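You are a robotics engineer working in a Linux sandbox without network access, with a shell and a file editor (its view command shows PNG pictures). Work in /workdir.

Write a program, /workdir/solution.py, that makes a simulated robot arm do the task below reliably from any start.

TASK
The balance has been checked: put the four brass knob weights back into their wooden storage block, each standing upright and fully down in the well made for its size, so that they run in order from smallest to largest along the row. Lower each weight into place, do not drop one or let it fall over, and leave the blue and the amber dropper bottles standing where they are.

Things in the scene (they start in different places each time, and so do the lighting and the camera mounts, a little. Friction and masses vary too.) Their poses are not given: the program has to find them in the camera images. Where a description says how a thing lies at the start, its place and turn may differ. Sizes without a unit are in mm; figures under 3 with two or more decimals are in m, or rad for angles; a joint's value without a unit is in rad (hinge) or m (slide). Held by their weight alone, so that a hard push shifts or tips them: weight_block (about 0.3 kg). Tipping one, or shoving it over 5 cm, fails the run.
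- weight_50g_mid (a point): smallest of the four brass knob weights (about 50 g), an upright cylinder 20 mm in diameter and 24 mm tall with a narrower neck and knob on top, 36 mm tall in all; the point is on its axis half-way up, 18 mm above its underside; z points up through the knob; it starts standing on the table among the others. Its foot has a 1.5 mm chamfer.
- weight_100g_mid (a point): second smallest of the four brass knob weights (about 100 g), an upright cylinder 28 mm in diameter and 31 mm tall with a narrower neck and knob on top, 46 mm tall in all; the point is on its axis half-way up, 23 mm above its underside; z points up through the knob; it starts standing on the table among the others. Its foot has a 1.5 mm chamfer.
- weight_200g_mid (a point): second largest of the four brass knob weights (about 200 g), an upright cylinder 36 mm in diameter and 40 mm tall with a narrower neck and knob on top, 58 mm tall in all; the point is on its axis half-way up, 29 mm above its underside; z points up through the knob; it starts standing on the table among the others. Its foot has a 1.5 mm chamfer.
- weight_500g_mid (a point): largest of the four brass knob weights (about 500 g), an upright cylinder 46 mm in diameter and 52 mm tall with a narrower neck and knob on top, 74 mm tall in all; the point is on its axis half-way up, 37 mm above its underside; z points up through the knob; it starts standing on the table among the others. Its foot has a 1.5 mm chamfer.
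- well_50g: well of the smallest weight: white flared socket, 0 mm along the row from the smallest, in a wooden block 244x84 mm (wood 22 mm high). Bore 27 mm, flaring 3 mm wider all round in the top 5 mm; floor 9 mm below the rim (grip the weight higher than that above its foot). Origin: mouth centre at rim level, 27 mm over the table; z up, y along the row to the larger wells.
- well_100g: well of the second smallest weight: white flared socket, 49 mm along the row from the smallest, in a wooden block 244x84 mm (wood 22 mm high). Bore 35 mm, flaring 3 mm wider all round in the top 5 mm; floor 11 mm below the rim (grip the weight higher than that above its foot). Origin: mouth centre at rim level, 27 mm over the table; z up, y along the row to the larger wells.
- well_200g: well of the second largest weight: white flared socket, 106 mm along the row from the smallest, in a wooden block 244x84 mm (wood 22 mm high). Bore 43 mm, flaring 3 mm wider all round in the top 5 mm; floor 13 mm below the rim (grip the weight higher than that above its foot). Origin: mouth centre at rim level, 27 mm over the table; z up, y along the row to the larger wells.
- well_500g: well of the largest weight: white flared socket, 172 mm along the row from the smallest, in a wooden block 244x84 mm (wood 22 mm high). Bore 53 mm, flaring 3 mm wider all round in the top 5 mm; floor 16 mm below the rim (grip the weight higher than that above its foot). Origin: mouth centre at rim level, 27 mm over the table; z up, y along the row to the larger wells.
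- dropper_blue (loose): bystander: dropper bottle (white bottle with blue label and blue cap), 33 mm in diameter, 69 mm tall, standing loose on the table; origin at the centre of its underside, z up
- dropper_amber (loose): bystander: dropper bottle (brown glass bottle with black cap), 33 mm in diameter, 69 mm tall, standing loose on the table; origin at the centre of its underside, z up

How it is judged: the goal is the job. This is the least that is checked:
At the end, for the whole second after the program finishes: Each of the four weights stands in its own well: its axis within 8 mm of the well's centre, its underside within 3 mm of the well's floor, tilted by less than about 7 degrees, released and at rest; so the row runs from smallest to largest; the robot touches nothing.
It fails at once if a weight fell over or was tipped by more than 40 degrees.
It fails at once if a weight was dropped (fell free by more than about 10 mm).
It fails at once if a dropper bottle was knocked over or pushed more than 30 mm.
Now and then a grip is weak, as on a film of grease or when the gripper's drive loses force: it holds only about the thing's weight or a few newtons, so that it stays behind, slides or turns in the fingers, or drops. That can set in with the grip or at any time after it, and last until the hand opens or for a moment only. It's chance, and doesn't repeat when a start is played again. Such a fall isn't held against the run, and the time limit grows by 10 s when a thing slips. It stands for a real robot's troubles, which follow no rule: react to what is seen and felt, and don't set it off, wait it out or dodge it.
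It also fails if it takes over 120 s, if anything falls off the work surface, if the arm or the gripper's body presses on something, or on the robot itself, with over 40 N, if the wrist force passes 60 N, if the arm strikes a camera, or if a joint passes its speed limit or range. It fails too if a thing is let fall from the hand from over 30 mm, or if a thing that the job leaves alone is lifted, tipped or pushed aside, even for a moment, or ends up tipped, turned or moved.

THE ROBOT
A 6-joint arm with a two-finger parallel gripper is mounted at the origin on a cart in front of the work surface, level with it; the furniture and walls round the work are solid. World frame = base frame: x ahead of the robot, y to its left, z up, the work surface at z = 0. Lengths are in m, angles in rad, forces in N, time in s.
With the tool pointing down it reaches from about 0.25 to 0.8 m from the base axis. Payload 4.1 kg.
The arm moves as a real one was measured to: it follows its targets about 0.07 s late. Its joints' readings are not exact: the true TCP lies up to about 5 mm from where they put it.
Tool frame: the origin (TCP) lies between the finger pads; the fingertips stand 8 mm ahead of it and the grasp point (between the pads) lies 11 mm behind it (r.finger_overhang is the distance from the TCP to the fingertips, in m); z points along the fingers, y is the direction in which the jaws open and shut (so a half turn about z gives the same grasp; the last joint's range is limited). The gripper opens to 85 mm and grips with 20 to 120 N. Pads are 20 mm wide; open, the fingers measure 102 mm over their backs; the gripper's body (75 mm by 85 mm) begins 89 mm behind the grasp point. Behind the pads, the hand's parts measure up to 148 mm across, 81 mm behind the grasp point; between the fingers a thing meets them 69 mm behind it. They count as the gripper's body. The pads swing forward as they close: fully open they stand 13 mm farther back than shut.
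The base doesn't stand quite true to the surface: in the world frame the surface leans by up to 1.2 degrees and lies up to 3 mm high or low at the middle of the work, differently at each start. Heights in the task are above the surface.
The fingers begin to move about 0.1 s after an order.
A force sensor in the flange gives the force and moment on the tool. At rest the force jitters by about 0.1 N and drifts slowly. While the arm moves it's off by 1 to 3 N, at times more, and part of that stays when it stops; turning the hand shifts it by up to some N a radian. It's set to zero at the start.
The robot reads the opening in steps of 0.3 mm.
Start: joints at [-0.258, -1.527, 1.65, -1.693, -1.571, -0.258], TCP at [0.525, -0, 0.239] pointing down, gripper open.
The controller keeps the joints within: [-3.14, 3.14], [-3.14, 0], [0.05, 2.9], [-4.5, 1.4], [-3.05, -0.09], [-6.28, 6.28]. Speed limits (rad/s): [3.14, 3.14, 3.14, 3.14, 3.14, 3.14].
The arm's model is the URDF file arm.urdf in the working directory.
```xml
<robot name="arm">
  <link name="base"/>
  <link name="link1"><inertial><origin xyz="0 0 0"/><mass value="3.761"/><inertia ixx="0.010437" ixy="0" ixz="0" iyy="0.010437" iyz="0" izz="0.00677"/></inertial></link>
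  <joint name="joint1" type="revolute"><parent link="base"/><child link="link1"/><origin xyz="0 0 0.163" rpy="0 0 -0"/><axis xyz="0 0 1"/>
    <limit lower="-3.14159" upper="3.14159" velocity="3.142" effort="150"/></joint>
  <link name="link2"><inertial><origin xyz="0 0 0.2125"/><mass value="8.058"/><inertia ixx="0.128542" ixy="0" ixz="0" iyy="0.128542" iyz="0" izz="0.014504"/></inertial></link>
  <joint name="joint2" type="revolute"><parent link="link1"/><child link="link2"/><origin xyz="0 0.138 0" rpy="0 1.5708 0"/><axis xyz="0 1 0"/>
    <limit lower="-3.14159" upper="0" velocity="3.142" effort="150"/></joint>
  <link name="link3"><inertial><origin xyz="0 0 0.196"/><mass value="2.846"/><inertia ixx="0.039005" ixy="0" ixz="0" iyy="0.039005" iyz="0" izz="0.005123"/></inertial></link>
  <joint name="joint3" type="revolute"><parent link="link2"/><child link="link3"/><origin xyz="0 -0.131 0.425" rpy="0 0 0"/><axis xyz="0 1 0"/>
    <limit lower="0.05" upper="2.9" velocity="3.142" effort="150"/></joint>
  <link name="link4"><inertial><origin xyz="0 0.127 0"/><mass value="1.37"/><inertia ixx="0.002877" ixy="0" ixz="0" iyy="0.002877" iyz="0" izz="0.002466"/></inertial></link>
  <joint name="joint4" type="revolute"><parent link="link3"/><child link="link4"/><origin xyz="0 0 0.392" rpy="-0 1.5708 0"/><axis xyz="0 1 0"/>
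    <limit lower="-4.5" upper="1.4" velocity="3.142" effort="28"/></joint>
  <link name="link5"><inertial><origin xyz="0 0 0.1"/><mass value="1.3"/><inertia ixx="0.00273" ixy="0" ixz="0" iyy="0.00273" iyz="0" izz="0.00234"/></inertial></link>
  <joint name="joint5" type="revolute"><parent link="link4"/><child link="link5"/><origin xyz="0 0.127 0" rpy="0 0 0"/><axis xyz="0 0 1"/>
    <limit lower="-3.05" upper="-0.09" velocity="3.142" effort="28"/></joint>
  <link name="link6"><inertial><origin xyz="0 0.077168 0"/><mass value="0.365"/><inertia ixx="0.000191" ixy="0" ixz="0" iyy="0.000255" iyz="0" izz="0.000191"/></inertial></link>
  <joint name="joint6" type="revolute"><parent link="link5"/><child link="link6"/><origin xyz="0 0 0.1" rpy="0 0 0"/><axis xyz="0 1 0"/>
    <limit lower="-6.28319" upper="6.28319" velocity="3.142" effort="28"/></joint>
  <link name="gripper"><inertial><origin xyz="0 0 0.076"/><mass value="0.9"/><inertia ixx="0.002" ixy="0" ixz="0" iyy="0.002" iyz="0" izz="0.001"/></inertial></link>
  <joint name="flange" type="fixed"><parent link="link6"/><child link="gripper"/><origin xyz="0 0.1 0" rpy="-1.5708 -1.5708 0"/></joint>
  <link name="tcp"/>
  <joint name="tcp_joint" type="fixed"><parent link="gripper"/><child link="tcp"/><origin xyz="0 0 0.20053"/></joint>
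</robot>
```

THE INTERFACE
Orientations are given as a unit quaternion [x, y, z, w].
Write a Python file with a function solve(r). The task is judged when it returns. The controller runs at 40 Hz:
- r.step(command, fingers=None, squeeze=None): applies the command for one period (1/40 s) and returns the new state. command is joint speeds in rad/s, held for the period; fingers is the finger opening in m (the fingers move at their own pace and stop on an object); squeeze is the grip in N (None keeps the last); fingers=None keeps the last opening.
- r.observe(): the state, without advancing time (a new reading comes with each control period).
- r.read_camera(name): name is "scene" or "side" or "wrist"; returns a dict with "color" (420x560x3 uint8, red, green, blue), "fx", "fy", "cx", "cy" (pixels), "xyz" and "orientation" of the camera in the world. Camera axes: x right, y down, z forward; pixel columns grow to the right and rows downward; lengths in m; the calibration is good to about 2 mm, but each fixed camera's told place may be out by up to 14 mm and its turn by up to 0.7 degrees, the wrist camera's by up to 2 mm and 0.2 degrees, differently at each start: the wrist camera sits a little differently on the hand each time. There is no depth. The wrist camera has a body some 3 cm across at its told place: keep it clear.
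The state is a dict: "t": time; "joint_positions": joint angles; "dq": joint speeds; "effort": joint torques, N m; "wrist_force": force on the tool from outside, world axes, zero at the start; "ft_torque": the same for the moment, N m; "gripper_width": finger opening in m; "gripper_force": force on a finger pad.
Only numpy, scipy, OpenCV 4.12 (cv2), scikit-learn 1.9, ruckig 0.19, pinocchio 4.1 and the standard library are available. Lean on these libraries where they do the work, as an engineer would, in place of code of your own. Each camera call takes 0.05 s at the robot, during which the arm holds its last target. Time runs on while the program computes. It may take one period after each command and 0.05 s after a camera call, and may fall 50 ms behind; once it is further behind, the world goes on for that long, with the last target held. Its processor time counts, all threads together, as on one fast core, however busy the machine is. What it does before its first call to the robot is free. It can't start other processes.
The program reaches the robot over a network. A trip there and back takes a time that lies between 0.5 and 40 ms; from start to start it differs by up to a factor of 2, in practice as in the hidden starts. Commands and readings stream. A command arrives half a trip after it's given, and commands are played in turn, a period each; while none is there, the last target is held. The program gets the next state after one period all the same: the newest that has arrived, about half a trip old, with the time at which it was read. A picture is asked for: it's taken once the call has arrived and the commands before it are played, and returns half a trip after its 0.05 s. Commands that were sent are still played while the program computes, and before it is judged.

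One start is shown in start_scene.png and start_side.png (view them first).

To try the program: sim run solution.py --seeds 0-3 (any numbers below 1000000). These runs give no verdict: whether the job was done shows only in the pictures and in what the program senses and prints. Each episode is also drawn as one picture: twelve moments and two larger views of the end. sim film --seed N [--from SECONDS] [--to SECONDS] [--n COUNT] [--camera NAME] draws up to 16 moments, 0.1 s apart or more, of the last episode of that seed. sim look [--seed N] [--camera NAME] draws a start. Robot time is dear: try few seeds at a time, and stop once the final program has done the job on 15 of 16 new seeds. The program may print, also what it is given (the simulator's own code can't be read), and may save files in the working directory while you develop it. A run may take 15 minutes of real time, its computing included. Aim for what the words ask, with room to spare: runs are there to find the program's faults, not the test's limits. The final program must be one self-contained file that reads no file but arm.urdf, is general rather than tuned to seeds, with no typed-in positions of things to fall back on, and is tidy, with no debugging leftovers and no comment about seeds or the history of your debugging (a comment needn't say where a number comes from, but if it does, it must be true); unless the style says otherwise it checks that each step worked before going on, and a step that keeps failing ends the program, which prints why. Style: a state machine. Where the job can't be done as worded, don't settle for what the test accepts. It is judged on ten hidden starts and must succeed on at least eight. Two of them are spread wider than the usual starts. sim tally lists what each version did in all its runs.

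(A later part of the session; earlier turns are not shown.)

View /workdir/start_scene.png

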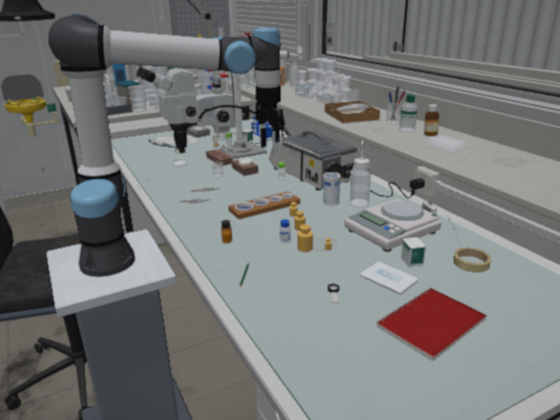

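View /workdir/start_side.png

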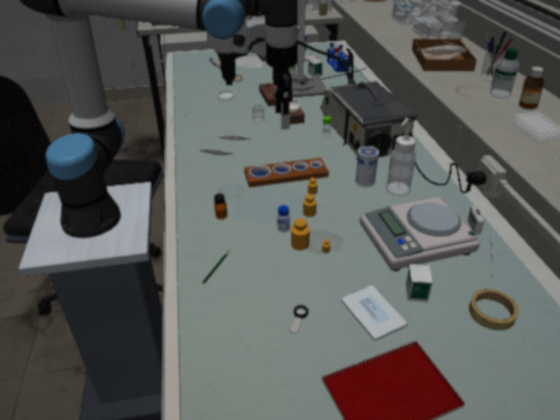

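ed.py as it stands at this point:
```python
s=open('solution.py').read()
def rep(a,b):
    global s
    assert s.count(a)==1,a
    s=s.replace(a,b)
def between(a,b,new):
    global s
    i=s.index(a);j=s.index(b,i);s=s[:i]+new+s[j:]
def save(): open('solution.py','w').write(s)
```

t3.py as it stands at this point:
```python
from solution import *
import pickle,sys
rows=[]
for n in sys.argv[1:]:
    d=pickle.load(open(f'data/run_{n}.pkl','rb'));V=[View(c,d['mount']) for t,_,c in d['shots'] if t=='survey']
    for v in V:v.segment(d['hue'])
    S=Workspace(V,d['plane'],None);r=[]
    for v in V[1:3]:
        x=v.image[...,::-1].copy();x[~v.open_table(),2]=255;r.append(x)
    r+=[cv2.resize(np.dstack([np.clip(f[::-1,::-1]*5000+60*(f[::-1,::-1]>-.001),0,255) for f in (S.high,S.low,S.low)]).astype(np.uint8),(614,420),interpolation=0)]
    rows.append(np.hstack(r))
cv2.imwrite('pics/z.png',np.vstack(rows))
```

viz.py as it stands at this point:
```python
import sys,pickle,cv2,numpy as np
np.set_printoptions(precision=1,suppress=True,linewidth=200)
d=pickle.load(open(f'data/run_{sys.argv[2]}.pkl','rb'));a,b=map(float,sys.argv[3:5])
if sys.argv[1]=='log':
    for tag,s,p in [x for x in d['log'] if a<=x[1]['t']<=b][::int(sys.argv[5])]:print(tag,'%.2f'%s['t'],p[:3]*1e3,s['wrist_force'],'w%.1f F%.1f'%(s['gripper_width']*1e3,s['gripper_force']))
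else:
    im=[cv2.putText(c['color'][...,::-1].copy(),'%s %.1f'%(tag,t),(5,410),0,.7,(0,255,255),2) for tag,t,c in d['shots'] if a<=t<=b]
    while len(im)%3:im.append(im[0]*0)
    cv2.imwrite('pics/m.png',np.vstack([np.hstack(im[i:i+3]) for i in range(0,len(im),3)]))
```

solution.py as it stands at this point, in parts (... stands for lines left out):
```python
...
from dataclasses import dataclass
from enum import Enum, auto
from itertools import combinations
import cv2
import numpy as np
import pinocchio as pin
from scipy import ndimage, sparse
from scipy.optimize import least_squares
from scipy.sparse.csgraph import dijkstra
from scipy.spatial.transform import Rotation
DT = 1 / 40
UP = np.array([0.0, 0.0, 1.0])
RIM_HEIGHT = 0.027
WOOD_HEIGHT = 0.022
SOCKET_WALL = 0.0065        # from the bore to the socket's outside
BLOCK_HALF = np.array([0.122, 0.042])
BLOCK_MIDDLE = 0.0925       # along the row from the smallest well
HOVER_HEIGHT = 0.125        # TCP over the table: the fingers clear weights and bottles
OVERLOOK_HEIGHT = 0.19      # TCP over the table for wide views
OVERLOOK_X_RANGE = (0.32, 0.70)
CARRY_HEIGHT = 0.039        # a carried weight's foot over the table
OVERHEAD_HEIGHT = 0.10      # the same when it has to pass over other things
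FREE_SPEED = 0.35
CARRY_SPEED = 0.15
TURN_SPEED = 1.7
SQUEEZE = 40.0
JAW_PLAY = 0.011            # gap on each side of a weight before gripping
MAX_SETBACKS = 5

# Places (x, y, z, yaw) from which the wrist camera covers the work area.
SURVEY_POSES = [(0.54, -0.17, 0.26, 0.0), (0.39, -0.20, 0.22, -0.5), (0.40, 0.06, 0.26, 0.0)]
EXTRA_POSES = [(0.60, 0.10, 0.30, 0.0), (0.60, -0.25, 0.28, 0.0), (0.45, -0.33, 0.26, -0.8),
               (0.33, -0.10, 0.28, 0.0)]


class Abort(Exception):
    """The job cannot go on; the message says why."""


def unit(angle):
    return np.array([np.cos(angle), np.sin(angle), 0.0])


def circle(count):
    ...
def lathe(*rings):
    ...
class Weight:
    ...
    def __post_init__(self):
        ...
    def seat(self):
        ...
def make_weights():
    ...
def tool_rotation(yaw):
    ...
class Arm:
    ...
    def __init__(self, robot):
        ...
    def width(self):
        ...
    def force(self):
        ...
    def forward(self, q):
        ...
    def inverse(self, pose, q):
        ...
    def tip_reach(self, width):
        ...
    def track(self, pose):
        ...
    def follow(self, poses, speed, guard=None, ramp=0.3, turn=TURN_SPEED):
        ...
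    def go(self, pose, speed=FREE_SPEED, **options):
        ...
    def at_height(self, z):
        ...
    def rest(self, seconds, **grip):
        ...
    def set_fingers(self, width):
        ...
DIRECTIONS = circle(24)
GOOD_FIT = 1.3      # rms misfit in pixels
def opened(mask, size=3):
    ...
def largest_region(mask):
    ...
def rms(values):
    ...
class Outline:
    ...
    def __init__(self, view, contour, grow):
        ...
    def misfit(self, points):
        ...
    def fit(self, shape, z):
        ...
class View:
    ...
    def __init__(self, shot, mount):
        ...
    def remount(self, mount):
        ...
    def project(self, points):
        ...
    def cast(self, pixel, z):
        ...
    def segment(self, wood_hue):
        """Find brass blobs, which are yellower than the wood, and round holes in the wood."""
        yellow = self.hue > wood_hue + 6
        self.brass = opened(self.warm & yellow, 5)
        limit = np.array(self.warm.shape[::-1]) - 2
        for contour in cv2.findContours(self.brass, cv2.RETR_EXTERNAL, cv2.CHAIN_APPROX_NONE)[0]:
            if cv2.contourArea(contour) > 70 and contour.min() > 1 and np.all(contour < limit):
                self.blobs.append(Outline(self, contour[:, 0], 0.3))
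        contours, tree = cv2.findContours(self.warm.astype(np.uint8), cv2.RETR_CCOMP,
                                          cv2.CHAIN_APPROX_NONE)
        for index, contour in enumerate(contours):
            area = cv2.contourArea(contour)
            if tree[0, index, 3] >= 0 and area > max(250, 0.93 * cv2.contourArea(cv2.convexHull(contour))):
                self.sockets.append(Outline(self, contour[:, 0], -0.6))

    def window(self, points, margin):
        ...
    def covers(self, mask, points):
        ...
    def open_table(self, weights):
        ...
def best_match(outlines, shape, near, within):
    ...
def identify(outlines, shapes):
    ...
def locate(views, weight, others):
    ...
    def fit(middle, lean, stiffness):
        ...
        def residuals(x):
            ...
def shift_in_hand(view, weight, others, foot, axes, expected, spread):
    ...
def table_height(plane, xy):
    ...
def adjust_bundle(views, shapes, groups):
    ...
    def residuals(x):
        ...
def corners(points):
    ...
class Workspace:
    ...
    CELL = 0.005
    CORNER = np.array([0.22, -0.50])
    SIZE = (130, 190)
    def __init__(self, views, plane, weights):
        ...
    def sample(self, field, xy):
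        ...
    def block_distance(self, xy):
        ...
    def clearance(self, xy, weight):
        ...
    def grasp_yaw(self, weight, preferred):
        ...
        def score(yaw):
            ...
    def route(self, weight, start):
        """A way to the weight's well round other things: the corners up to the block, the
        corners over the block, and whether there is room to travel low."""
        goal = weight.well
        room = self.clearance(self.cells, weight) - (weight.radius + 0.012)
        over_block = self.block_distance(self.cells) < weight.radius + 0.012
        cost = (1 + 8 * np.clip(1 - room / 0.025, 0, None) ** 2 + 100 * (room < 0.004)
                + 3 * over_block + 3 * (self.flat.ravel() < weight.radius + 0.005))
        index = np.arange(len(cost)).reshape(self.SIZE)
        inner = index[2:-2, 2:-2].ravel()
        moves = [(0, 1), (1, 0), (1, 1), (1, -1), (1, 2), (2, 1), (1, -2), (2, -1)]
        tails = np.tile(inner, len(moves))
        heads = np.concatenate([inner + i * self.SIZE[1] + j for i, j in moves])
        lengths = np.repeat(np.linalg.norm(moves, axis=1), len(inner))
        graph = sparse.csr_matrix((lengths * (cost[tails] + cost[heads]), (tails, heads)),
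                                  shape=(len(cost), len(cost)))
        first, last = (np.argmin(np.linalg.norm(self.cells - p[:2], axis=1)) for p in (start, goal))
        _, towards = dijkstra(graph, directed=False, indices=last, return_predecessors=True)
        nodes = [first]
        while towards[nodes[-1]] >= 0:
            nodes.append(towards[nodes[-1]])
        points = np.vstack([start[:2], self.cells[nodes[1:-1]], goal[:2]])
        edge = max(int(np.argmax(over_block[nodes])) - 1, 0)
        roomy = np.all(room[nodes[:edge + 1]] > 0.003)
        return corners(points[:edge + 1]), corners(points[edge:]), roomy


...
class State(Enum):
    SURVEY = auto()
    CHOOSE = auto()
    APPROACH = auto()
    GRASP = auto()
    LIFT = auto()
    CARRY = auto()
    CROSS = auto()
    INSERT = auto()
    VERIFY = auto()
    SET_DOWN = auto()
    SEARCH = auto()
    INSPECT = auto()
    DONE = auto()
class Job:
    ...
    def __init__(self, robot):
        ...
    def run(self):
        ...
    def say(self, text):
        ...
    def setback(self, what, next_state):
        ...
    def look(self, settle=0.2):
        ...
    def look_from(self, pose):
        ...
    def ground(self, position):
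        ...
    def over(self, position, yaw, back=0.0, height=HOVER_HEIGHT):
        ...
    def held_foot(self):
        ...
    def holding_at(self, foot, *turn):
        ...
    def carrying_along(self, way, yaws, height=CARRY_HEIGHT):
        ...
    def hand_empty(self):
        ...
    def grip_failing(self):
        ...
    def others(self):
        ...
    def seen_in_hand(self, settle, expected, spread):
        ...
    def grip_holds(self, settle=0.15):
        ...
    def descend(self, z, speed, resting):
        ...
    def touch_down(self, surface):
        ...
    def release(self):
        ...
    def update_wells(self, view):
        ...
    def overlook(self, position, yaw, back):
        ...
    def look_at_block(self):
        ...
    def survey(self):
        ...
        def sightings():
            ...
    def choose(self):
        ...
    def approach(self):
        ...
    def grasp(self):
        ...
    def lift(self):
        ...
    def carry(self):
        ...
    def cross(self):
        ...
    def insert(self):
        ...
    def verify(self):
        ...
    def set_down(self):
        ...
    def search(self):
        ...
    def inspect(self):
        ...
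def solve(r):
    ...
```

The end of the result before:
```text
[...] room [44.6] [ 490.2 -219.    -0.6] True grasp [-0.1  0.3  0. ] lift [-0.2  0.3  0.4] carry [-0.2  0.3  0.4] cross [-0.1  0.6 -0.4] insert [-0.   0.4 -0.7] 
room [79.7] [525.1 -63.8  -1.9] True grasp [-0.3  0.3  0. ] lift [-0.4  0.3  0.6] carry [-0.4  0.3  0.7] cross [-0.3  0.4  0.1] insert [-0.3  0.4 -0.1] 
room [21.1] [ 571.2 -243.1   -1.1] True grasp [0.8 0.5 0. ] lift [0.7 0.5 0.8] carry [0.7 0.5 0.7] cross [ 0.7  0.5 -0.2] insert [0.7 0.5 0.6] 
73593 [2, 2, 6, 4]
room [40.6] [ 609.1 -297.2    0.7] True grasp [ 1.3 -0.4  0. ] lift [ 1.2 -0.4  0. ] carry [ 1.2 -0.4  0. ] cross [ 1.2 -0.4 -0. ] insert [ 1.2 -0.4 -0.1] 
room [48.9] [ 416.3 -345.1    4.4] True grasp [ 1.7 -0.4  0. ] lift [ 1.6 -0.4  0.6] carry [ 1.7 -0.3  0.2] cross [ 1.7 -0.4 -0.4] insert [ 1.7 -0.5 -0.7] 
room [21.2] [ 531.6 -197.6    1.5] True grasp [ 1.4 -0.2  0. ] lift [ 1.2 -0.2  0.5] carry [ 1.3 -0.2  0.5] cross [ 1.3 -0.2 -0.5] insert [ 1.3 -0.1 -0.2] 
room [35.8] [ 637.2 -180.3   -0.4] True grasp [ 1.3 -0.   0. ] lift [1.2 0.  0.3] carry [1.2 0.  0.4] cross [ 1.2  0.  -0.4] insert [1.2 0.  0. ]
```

```bash
cd /workdir; cat > t5.py <<'E'
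from solution import *
import pickle,glob
for n in glob.glob('data/run_*.pkl'):
    d=pickle.load(open(n,'rb'));V=[View(c,np.zeros(6)) for tag,t,c in d['shots'] if tag=='survey'];W=make_weights();out=[]
    for v in V:
        v.segment(d['hue']);_,l=cv2.connectedComponents(v.brass)
        for o in v.blobs:
            f=[o.fit(w.shape,0) for w in W];i=np.argmin([e for _,e in f]);k=l[int(o.centre[1]),int(o.centre[0])]
            if f[i][1]<1.8 and k:out.append((i,round(f[i][1],1),round(float(np.median(v.hue[l==k])-d['hue']))))
    print(n[9:14],' '.join('%d:%.1f/%d'%x for x in sorted(out)))
E
python3 t5.py
```

```text
73593 0:0.3/13 0:0.4/13 1:0.3/13 1:0.5/13 2:0.3/14 2:0.4/13 2:0.4/13 2:0.4/13 2:0.4/13 2:0.5/13 3:0.2/13 3:0.4/13 3:0.5/13 3:0.6/13 3:1.8/13
97046 0:0.2/14 0:0.2/14 0:0.3/14 0:0.4/13 1:0.2/13 1:0.2/14 1:0.6/13 2:0.2/14 2:0.3/13 2:0.3/13 2:0.3/14 3:0.2/14 3:0.3/13 3:0.3/13 3:0.3/14 3:0.3/14
73640 0:0.3/15 0:0.3/15 0:0.4/15 0:0.4/15 1:0.2/15 1:0.4/15 2:0.2/15 2:0.3/15 2:0.3/15 3:0.3/15 3:0.3/15 3:0.4/15 3:1.7/7
57722 0:0.2/13 0:0.2/13 0:0.3/13 0:0.3/13 0:0.4/13 0:0.4/13 1:0.3/13 1:0.4/13 2:0.3/13 2:0.3/13 3:0.2/13 3:0.3/13 3:0.3/13 3:0.3/13 3:0.4/13 3:0.4/13
67240 0:0.3/12 0:0.4/12 0:0.5/12 0:0.5/12 1:0.4/12 1:0.4/12 2:0.3/12 2:0.4/12 2:0.5/12 2:0.5/12 3:0.3/12 3:0.3/12 3:0.5/12 3:0.7/12
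77336 0:0.4/14 0:0.4/14 0:0.6/14 1:0.2/14 1:0.4/14 1:0.5/14 2:0.6/13 2:0.6/14 2:0.6/14 2:0.7/13 2:1.6/14 2:1.7/14 3:0.5/15 3:0.7/14 3:0.8/13 3:1.3/14
78199 0:0.2/12 0:0.3/11 0:0.3/11 0:0.4/11 0:0.6/10 1:0.2/11 1:0.3/11 1:1.0/11 1:1.6/10 2:0.3/11 2:0.6/10 2:1.4/10 3:0.2/10 3:0.3/11 3:0.5/10 3:0.5/11 3:0.7/9 3:0.7/9 3:1.2/8 3:1.8/7
81572 0:0.3/14 0:0.3/14 0:0.4/14 0:0.4/14 0:0.7/13 1:0.3/14 1:0.4/14 2:0.3/14 2:0.4/13 2:0.4/14 2:0.5/14 2:0.7/14 2:0.9/13 3:0.3/14 3:0.4/14 3:0.5/13 3:0.5/14 3:0.6/13 3:0.7/13
78748 0:0.3/15 0:0.3/15 0:0.4/15 0:0.4/15 0:0.4/15 0:0.7/15 1:0.2/15 1:0.2/15 2:0.3/15 2:0.4/15 2:0.4/15 2:0.6/15 3:0.2/15 3:0.3/15 3:0.4/15 3:0.4/15 3:0.4/15 3:0.4/15 3:0.4/15
32146 0:0.3/11 0:0.3/11 0:0.3/11 0:0.3/11 0:0.3/11 0:1.0/11 1:0.2/11 1:0.3/11 2:0.2/11 2:0.2/11 2:0.3/11 2:0.3/11 2:0.3/11 2:0.4/11 3:0.3/11 3:0.3/11 3:0.3/11 3:0.4/11
67413 0:0.4/14 0:0.5/14 0:1.4/13 1:0.3/13 1:0.4/13 1:0.4/14 2:0.3/13 2:0.3/14 3:0.4/13 3:0.7/13
```

```bash
cd /workdir; cat > e3.py <<'E'
from ed import *
rep('''        yellow = self.hue > wood_hue + 6
        self.brass = opened(self.warm & yellow, 5)
''','''        yellow = self.warm & (self.hue > wood_hue + 5)
        _, labels = cv2.connectedComponents(self.warm.astype(np.uint8))
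        share = np.bincount(labels.ravel(), yellow.ravel()) / np.maximum(np.bincount(labels.ravel()), 1)
        self.brass = opened(yellow | (share > 0.6)[labels], 5)     # shaded brass looks redder
''')
rep("np.all(room[nodes[:edge + 1]] > 0.003)","np.all(room[nodes[:edge + 1]] >= min(room[first], 0.003))")
between("EXTRA_POSES =","\n\nclass Abort",'''EXTRA_POSES = [(0.46, -0.30, 0.28, -0.5), (0.62, -0.25, 0.30, 0.0), (0.60, 0.10, 0.30, 0.0),
               (0.33, -0.10, 0.28, 0.0)]
''')
save()
E
python3 e3.py; cat > inj.py <<'E'

def inject(j,R):
    done=set();f=j.arm.track;n={}
    def tr(p):
        w=j.weight
        if w:
            k=(w.name,R.tag);n[k]=n.get(k,0)+1
            if PLAN.get(k)==n[k]:
                print('INJECT drop',k);R.drop=8
        f(p)
    j.arm.track=tr;R.drop=0;st=R.step
    def step(c,**k):
        if R.drop:
            R.drop-=1;k['fingers']=j.weight.diameter+.002 if R.drop else 0.0
        return st(c,**k)
    R.step=step
    c=j.carry
    def carry():
        if j.weight.name in JAM and j.weight not in done:
            done.add(j.weight);print('INJECT jam');j.weight.well=j.weight.well+0.011*unit(j.block_yaw+1.2)
        return c()
    j.carry=carry
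E
(cat solution.py devtail.py inj.py; echo "PLAN={('50 g','carry'):25};JAM=['200 g']") > devi.py; sim run devi.py --seeds 1
(cat solution.py devtail.py inj.py; echo "PLAN={('500 g','carry'):20,('100 g','cross'):14};JAM=[]") > devi.py; sim run devi.py --seeds 11
```

```text
seed 1: ran (86.12 s, 0.42 s of it while the program computed)
  peaks (forces smoothed over 0.04 s; joint_speed as a share of its limit): {'wrist_N': 9.07, 'joint_speed': 0.58}
  printed:
    survey t=9.4 mount [ 5.1 -1.2 -0.1  1.4 -8.6  9.1] plane [-1.9 -0.7  2. ] yaw 1.26
    [ 21.2 s] 500 g weight stored
         d[-1.5 -0.9] grasp:[-0.5  1.8  0. ] w43.8 F43 lift:[-0.5  1.8  0.4] carry:[-0.5  1.9  0.2] cross:[-0.5  1.8  0.2] gap 1.1 insert:[-0.5  1.8  0. ] off[ 1.4 -0.9] dwell 0.4
    INJECT jam
    [ 31.5 s] 200 g weight: caught on the well's rim
         d[-0.8  0.5] grasp:[0.7 1.5 0. ] w32.9 F43 lift:[0.5 1.6 0.7] carry:[0.5 1.6 0.6] cross:[ 0.7  1.5 -2.8] gap 14.5 insert:[ 0.7  1.6 -1.1] set_down:[0.6 1.6 0.6] gap 0.8
         found [676.5  89.5  -1.8] was [675.   90.   -1.8] axis [  0.    0.1 100. ]
    [ 48.9 s] 200 g weight stored
         d[-1.1 -0.4] grasp:[-0.4  1.6  0. ] w32.9 F43 lift:[-0.3  1.3 -6.6] carry:[-0.6  1.6  1.3] cross:[-0.4  1.7 -1.2] gap 1.8 insert:[ 0.1  1.6 -6.8] off[ 1.6 -1.5] dwell 0.1
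    [ 53.0 s] 100 g weight: slipped while being lifted
         d[-0.4 -1. ] grasp:[-0.   2.1  0. ] w24.7 F42 set_down:[-0.   2.  -0.3] gap -5.0
         found [ 519.8 -339.5   -2.6] was [ 518.  -339.2   -2.5] axis [  0.   0. 100.]
    [ 73.1 s] 100 g weight stored
         d[-0.  -0.6] grasp:[0.1 2.1 0. ] w24.7 F42 lift:[0.  2.1 0.1] carry:[0.1 2.1 0.1] cross:[ 0.1  2.2 -0.5] gap -2.8 insert:[ 0.7  2.1 -7.5] off[2.2 0.2] dwell 0.3
    INJECT drop ('50 g', 'carry')
    [ 79.1 s] 50 g weight: slipped while being carried
         d[ 0.7 -1.5] grasp:[-0.2  2.3  0. ] w16.4 F41 lift:[-0.2  2.3  0.2] set_down:[-0.2  1.7 24. ]
    [ 84.7 s] stopped in SEARCH: the 50 g weight is not upright
    data/run_78199.pkl
seed 1 drawn, picture: /workdir/pics/film_14_1.png
1 run
seed 11: ran (96.96 s, 0.33 s of it while the program computed)
  peaks (forces smoothed over 0.04 s; joint_speed as a share of its limit): {'wrist_N': 33.74, 'joint_speed': 0.57}
  printed:
    survey t=8.5 mount [ 1.6 -5.7 -0.2 -9.1 -6.9 10.3] plane [-5.5  7.5 -4.4] yaw 1.77
    INJECT drop ('500 g', 'carry')
    [ 14.6 s] 500 g weight: slipped while being carried
         d[-0.6  1.4] grasp:[ 0.3  1.  -0. ] w44.1 F42 lift:[ 0.4  1.  -0.3] set_down:[ 0.3  0.7 22.7] gap 35.6
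         found [ 631.8 -264.6   -3.7] was [ 624.9 -262.4   -3.8] axis [ -0.1   0.1 100. ]
    [ 32.0 s] 500 g weight stored
         d[-0.8  1.5] grasp:[1.3 1.  0. ] w43.8 F43 lift:[ 1.3  1.  -0.2] carry:[1.3 1.  0. ] cross:[1.3 1.  0. ] gap 0.7 insert:[ 1.3  1.1 -0.4] off[0.9 0.3] dwell 0.4
    [ 36.5 s] 200 g weight: slipped while being lifted
         d[ 1.2 -0.5] grasp:[1. 1. 0.] w33.6 F39 lift:[1.  1.  4.7] set_down:[1.  1.  4.8] gap 5.4
         found [431.6   8.4  -6.5] was [431.4   8.9  -6.5] axis [ -0.1   0.1 100. ]
    [ 54.0 s] 200 g weight stored
         d[0.4 0.6] grasp:[1. 1. 0.] w33.6 F39 lift:[1.  1.  0.1] carry:[ 1.2  1.3 -3.2] cross:[ 1.1  1.1 -1.9] gap 0.2 insert:None off[ 1.5 -0.1] dwell 0.8
    INJECT drop ('100 g', 'cross')
    [ 62.4 s] 100 g weight: slipped over the block
    [ 67.0 s] 100 g weight stored
         d[-0.1  0. ] grasp:[0.9 1.  0. ] w24.7 F41 lift:[0.8 1.  0.2] carry:[0.8 1.  0.1] cross:[ 0.8  0.8 13.7] cross:[ 0.9  1.1 13.8] gap 12.9 insert:[1.2 1.1 9.5] off[1.2 1.1] dwell 0.3
    [ 72.8 s] 50 g weight: slipped while being carried
         d[0.6 0.5] grasp:[1.5 1.2 0. ] w16.4 F41 lift:[1.4 1.2 0.2] set_down:[1.4 1.2 1. ] gap 4.1
         found [ 354.4 -363.6   -5.4] was [ 353.8 -363.5   -5.4] axis [ -0.   0. 100.]
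    [ 94.6 s] 50 g weight stored
         d[-0.2  0.5] grasp:[1.5 1.2 0. ] w16.4 F41 lift:[1.5 1.2 0.4] carry:[1.5 1.3 0.3] cross:[ 1.5  1.2 -0.9] gap -1.0 insert:None off[0.9 1. ] dwell 0.0
    [ 95.6 s] all four weights stand in their wells
    data/run_7885.pkl
seed 11 drawn, picture: /workdir/pics/film_15_11.png
1 run
```

```bash
cd /workdir; python3 - <<'E'
import pickle,cv2,numpy as np
from solution import *
im=[]
for n,ts in (('78199',[42.5,47.5,71.7,79.2,82,83]),('7885',[52.6,93.2,14.7,62.5,65.6,48.7])):
    d=pickle.load(open(f'data/run_{n}.pkl','rb'))
    for t in ts:
        tag,t,c=min(d['shots'],key=lambda x:abs(x[1]-t));v=View(c,d['mount']);v.segment(d['hue']);x=c['color'][...,::-1].copy()
        cv2.drawContours(x,cv2.findContours(v.brass,0,1)[0],-1,(0,0,255),1)
        if tag!='search':x=cv2.resize(x[150:360,170:450],None,fx=2,fy=2)
        im.append(cv2.putText(x,'%s %.1f'%(tag,t),(5,410),0,.7,(0,255,255),2))
cv2.imwrite('pics/m.png',np.vstack([np.hstack(im[i:i+3]) for i in range(0,len(im),3)]))
E
python3 viz.py log 78199 78.7 81 3; python3 viz.py log 7885 14.2 16 3; python3 viz.py log 7885 72.5 73.3 2
```

View /workdir/pics/m.png

```text
carry 78.72 [ 449.6 -192.2   58.6] [ 1.5  3.8 -0.1] w16.4 F40.3
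carry 78.79 [ 450.  -181.    58.7] [ 1.9  4.5 -0.6] w16.4 F40.3
carry 78.87 [ 450.  -169.7   58.7] [1.3 4.1 0.2] w16.4 F40.3
carry 78.94 [ 450.  -158.5   58.7] [1.5 3.2 1.1] w16.4 F40.3
carry 79.02 [ 450.  -147.2   58.7] [ 1.1  3.8 -0.5] w18.8 F12.4
set_down 79.09 [ 450.  -139.7   58.7] [ 1.6  5.9 -0.1] w22.0 F0.0
set_down 79.22 [ 450.  -139.7   58.5] [1.2 4.1 0.1] w16.1 F0.0
set_down 79.29 [ 450.  -139.7   56.9] [1.6 4.7 0.7] w4.9 F0.0
search 79.37 [ 450.  -139.7   56. ] [ 1.8  4.3 -0.2] w0.0 F0.0
search 79.44 [ 450.  -139.7   58.7] [ 1.1  4.5 -0.3] w0.0 F0.0
search 79.52 [ 450.  -139.7   65.6] [ 1.2  4.1 -0.4] w0.0 F0.0
search 79.59 [ 450.  -139.7   76.5] [ 0.5  3.6 -0.4] w0.0 F0.0
search 79.67 [ 450.  -139.7   90.9] [2.5 4.4 0.4] w0.0 F0.0
search 79.74 [ 450.  -139.7  104.7] [2.4 4.3 1. ] w0.0 F0.0
search 79.82 [ 450.  -139.7  114.8] [1.2 4.3 0.9] w0.0 F0.0
search 79.89 [ 450.  -139.7  120.8] [2.1 4.8 1.3] w0.0 F0.0
search 79.97 [ 450.  -139.7  122.8] [1.3 4.1 0.8] w0.0 F0.0
search 80.04 [ 450. -140.  123.] [1.5 4.5 0. ] w0.0 F0.0
search 80.12 [ 449.5 -144.4  124.8] [ 2.   5.5 -0.4] w5.9 F0.0
search 80.19 [ 448.2 -155.3  129.3] [ 2.1  6.2 -0.9] w17.1 F0.0
search 80.27 [ 446.2 -172.9  136.6] [ 1.3  6.7 -0.4] w28.3 F0.0
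search 80.34 [ 443.5 -196.1  146.1] [2.2 5.2 0.1] w39.8 F0.0
search 80.42 [ 440.7 -220.2  156.1] [ 2.   4.1 -0.8] w51.0 F0.0
search 80.49 [ 437.9 -244.3  166. ] [ 2.2  5.  -0.4] w62.2 F0.0
search 80.57 [ 435.3 -266.8  175.3] [2.1 3.3 1. ] w73.4 F0.0
search 80.64 [ 433.3 -283.3  182.1] [0.9 1.9 1.9] w84.2 F0.0
search 80.72 [ 432.2 -293.3  186.2] [1.8 2.2 1.6] w84.9 F0.0
search 80.79 [ 431.8 -296.8  187.6] [1.  4.  1.1] w84.9 F0.0
search 80.87 [ 431.8 -296.9  187.7] [ 1.3  4.5 -0. ] w84.9 F0.0
search 80.94 [ 431.8 -296.9  187.7] [ 1.3  5.2 -0. ] w84.9 F0.0
carry 14.21 [ 639.8 -320.6   61.8] [ 1.4 -1.1 -5.2] w44.1 F41.7
carry 14.28 [ 637.1 -311.9   61.7] [ 1.4 -0.1 -5.6] w44.1 F41.7
carry 14.36 [ 633.2 -301.7   61.6] [ 1.   0.7 -5.9] w44.1 F41.7
carry 14.43 [ 629.3 -291.3   61.6] [ 0.6  0.1 -5.4] w44.1 F41.6
carry 14.51 [ 626.5 -280.7   61.5] [ 1.5 -0.8 -5.3] w44.1 F41.6
carry 14.58 [ 625.2 -269.8   61.4] [ 1.3 -0.2 -1.8] w46.4 F1.1
set_down 14.66 [ 624.9 -262.4   61.4] [1.1 2.4 0.1] w48.0 F0.0
set_down 14.78 [ 624.9 -262.4   61.1] [1.9 0.5 0.3] w42.1 F0.0
set_down 14.86 [ 624.9 -262.4   59.4] [-2.6  2.8  4.3] w30.9 F2.8
set_down 14.93 [ 624.9 -262.4   57.9] [-5.   4.9 29.7] w28.3 F41.1
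set_down 15.01 [ 624.9 -262.4   57.9] [-4.8  4.4 26.5] w28.3 F40.8
set_down 15.08 [ 624.9 -262.4   57.5] [-6.3  5.4 30.6] w28.3 F41.2
set_down 15.16 [ 624.9 -262.4   58. ] [-4.7  4.4 27.4] w28.3 F40.9
set_down 15.23 [ 624.9 -262.4   58. ] [-2.2  3.2 22.4] w28.3 F40.5
set_down 15.31 [ 624.9 -262.4   58. ] [-1.3  2.   9.3] w38.2 F4.3
set_down 15.38 [ 624.9 -262.4   58. ] [1.4 0.6 0.2] w49.4 F0.0
set_down 15.46 [ 624.9 -262.4   58. ] [1.2 0.4 0.4] w60.5 F0.0
set_down 15.53 [ 624.9 -262.4   58. ] [1.4 0.5 0.5] w67.8 F0.0
set_down 15.61 [ 624.9 -262.4   58. ] [1.5 0.5 0.6] w68.1 F0.0
set_down 15.68 [ 624.9 -262.4   58. ] [1.7 0.6 0.4] w68.1 F0.0
search 15.76 [ 624.9 -262.4   58.6] [ 1.4 -0.   0.1] w68.1 F0.0
search 15.83 [ 624.9 -262.4   62.7] [ 1.3 -0.  -0.4] w68.1 F0.0
search 15.91 [ 624.9 -262.4   70.9] [ 1.2  0.2 -1.3] w68.1 F0.0
search 15.98 [ 624.9 -262.4   83.2] [ 2.2  0.6 -1. ] w68.1 F0.0
lift 72.52 [ 352.  -367.2   55.3] [1.1 2.7 0.2] w16.4 F40.4
lift 72.57 [ 352.  -367.2   55.3] [1.1 2.5 0.2] w16.4 F40.4
carry 72.67 [ 352.  -367.2   55.3] [1.1 2.4 0.2] w16.4 F40.4
carry 72.72 [ 352.2 -366.8   55.3] [ 1.   2.1 -0.2] w16.4 F40.3
carry 72.77 [ 352.9 -365.3   55.3] [ 1.2  2.  -0.5] w18.8 F12.5
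set_down 72.82 [ 353.8 -363.5   55.4] [ 1.1  2.4 -0.3] w19.4 F4.1
set_down 72.92 [ 353.8 -363.5   55.3] [1.3 2.2 0.1] w15.5 F45.3
set_down 72.97 [ 353.8 -363.5   54.7] [0.8 2.2 0.6] w15.5 F45.3
set_down 73.02 [ 353.8 -363.5   53.3] [1.6 1.9 0.7] w15.5 F45.3
set_down 73.07 [ 353.8 -363.5   51.4] [1.5 2.4 0.1] w15.5 F45.3
set_down 73.12 [ 353.8 -363.5   49.4] [0.9 2.6 0.8] w15.5 F45.3
set_down 73.17 [ 353.8 -363.5   47.4] [1.1 2.3 0.2] w15.5 F45.3
set_down 73.22 [ 353.8 -363.5   45.4] [ 1.6  2.5 -0.4] w15.5 F45.3
set_down 73.27 [ 353.8 -363.5   43.4] [1.7 2.4 0. ] w15.5 F45.3
```

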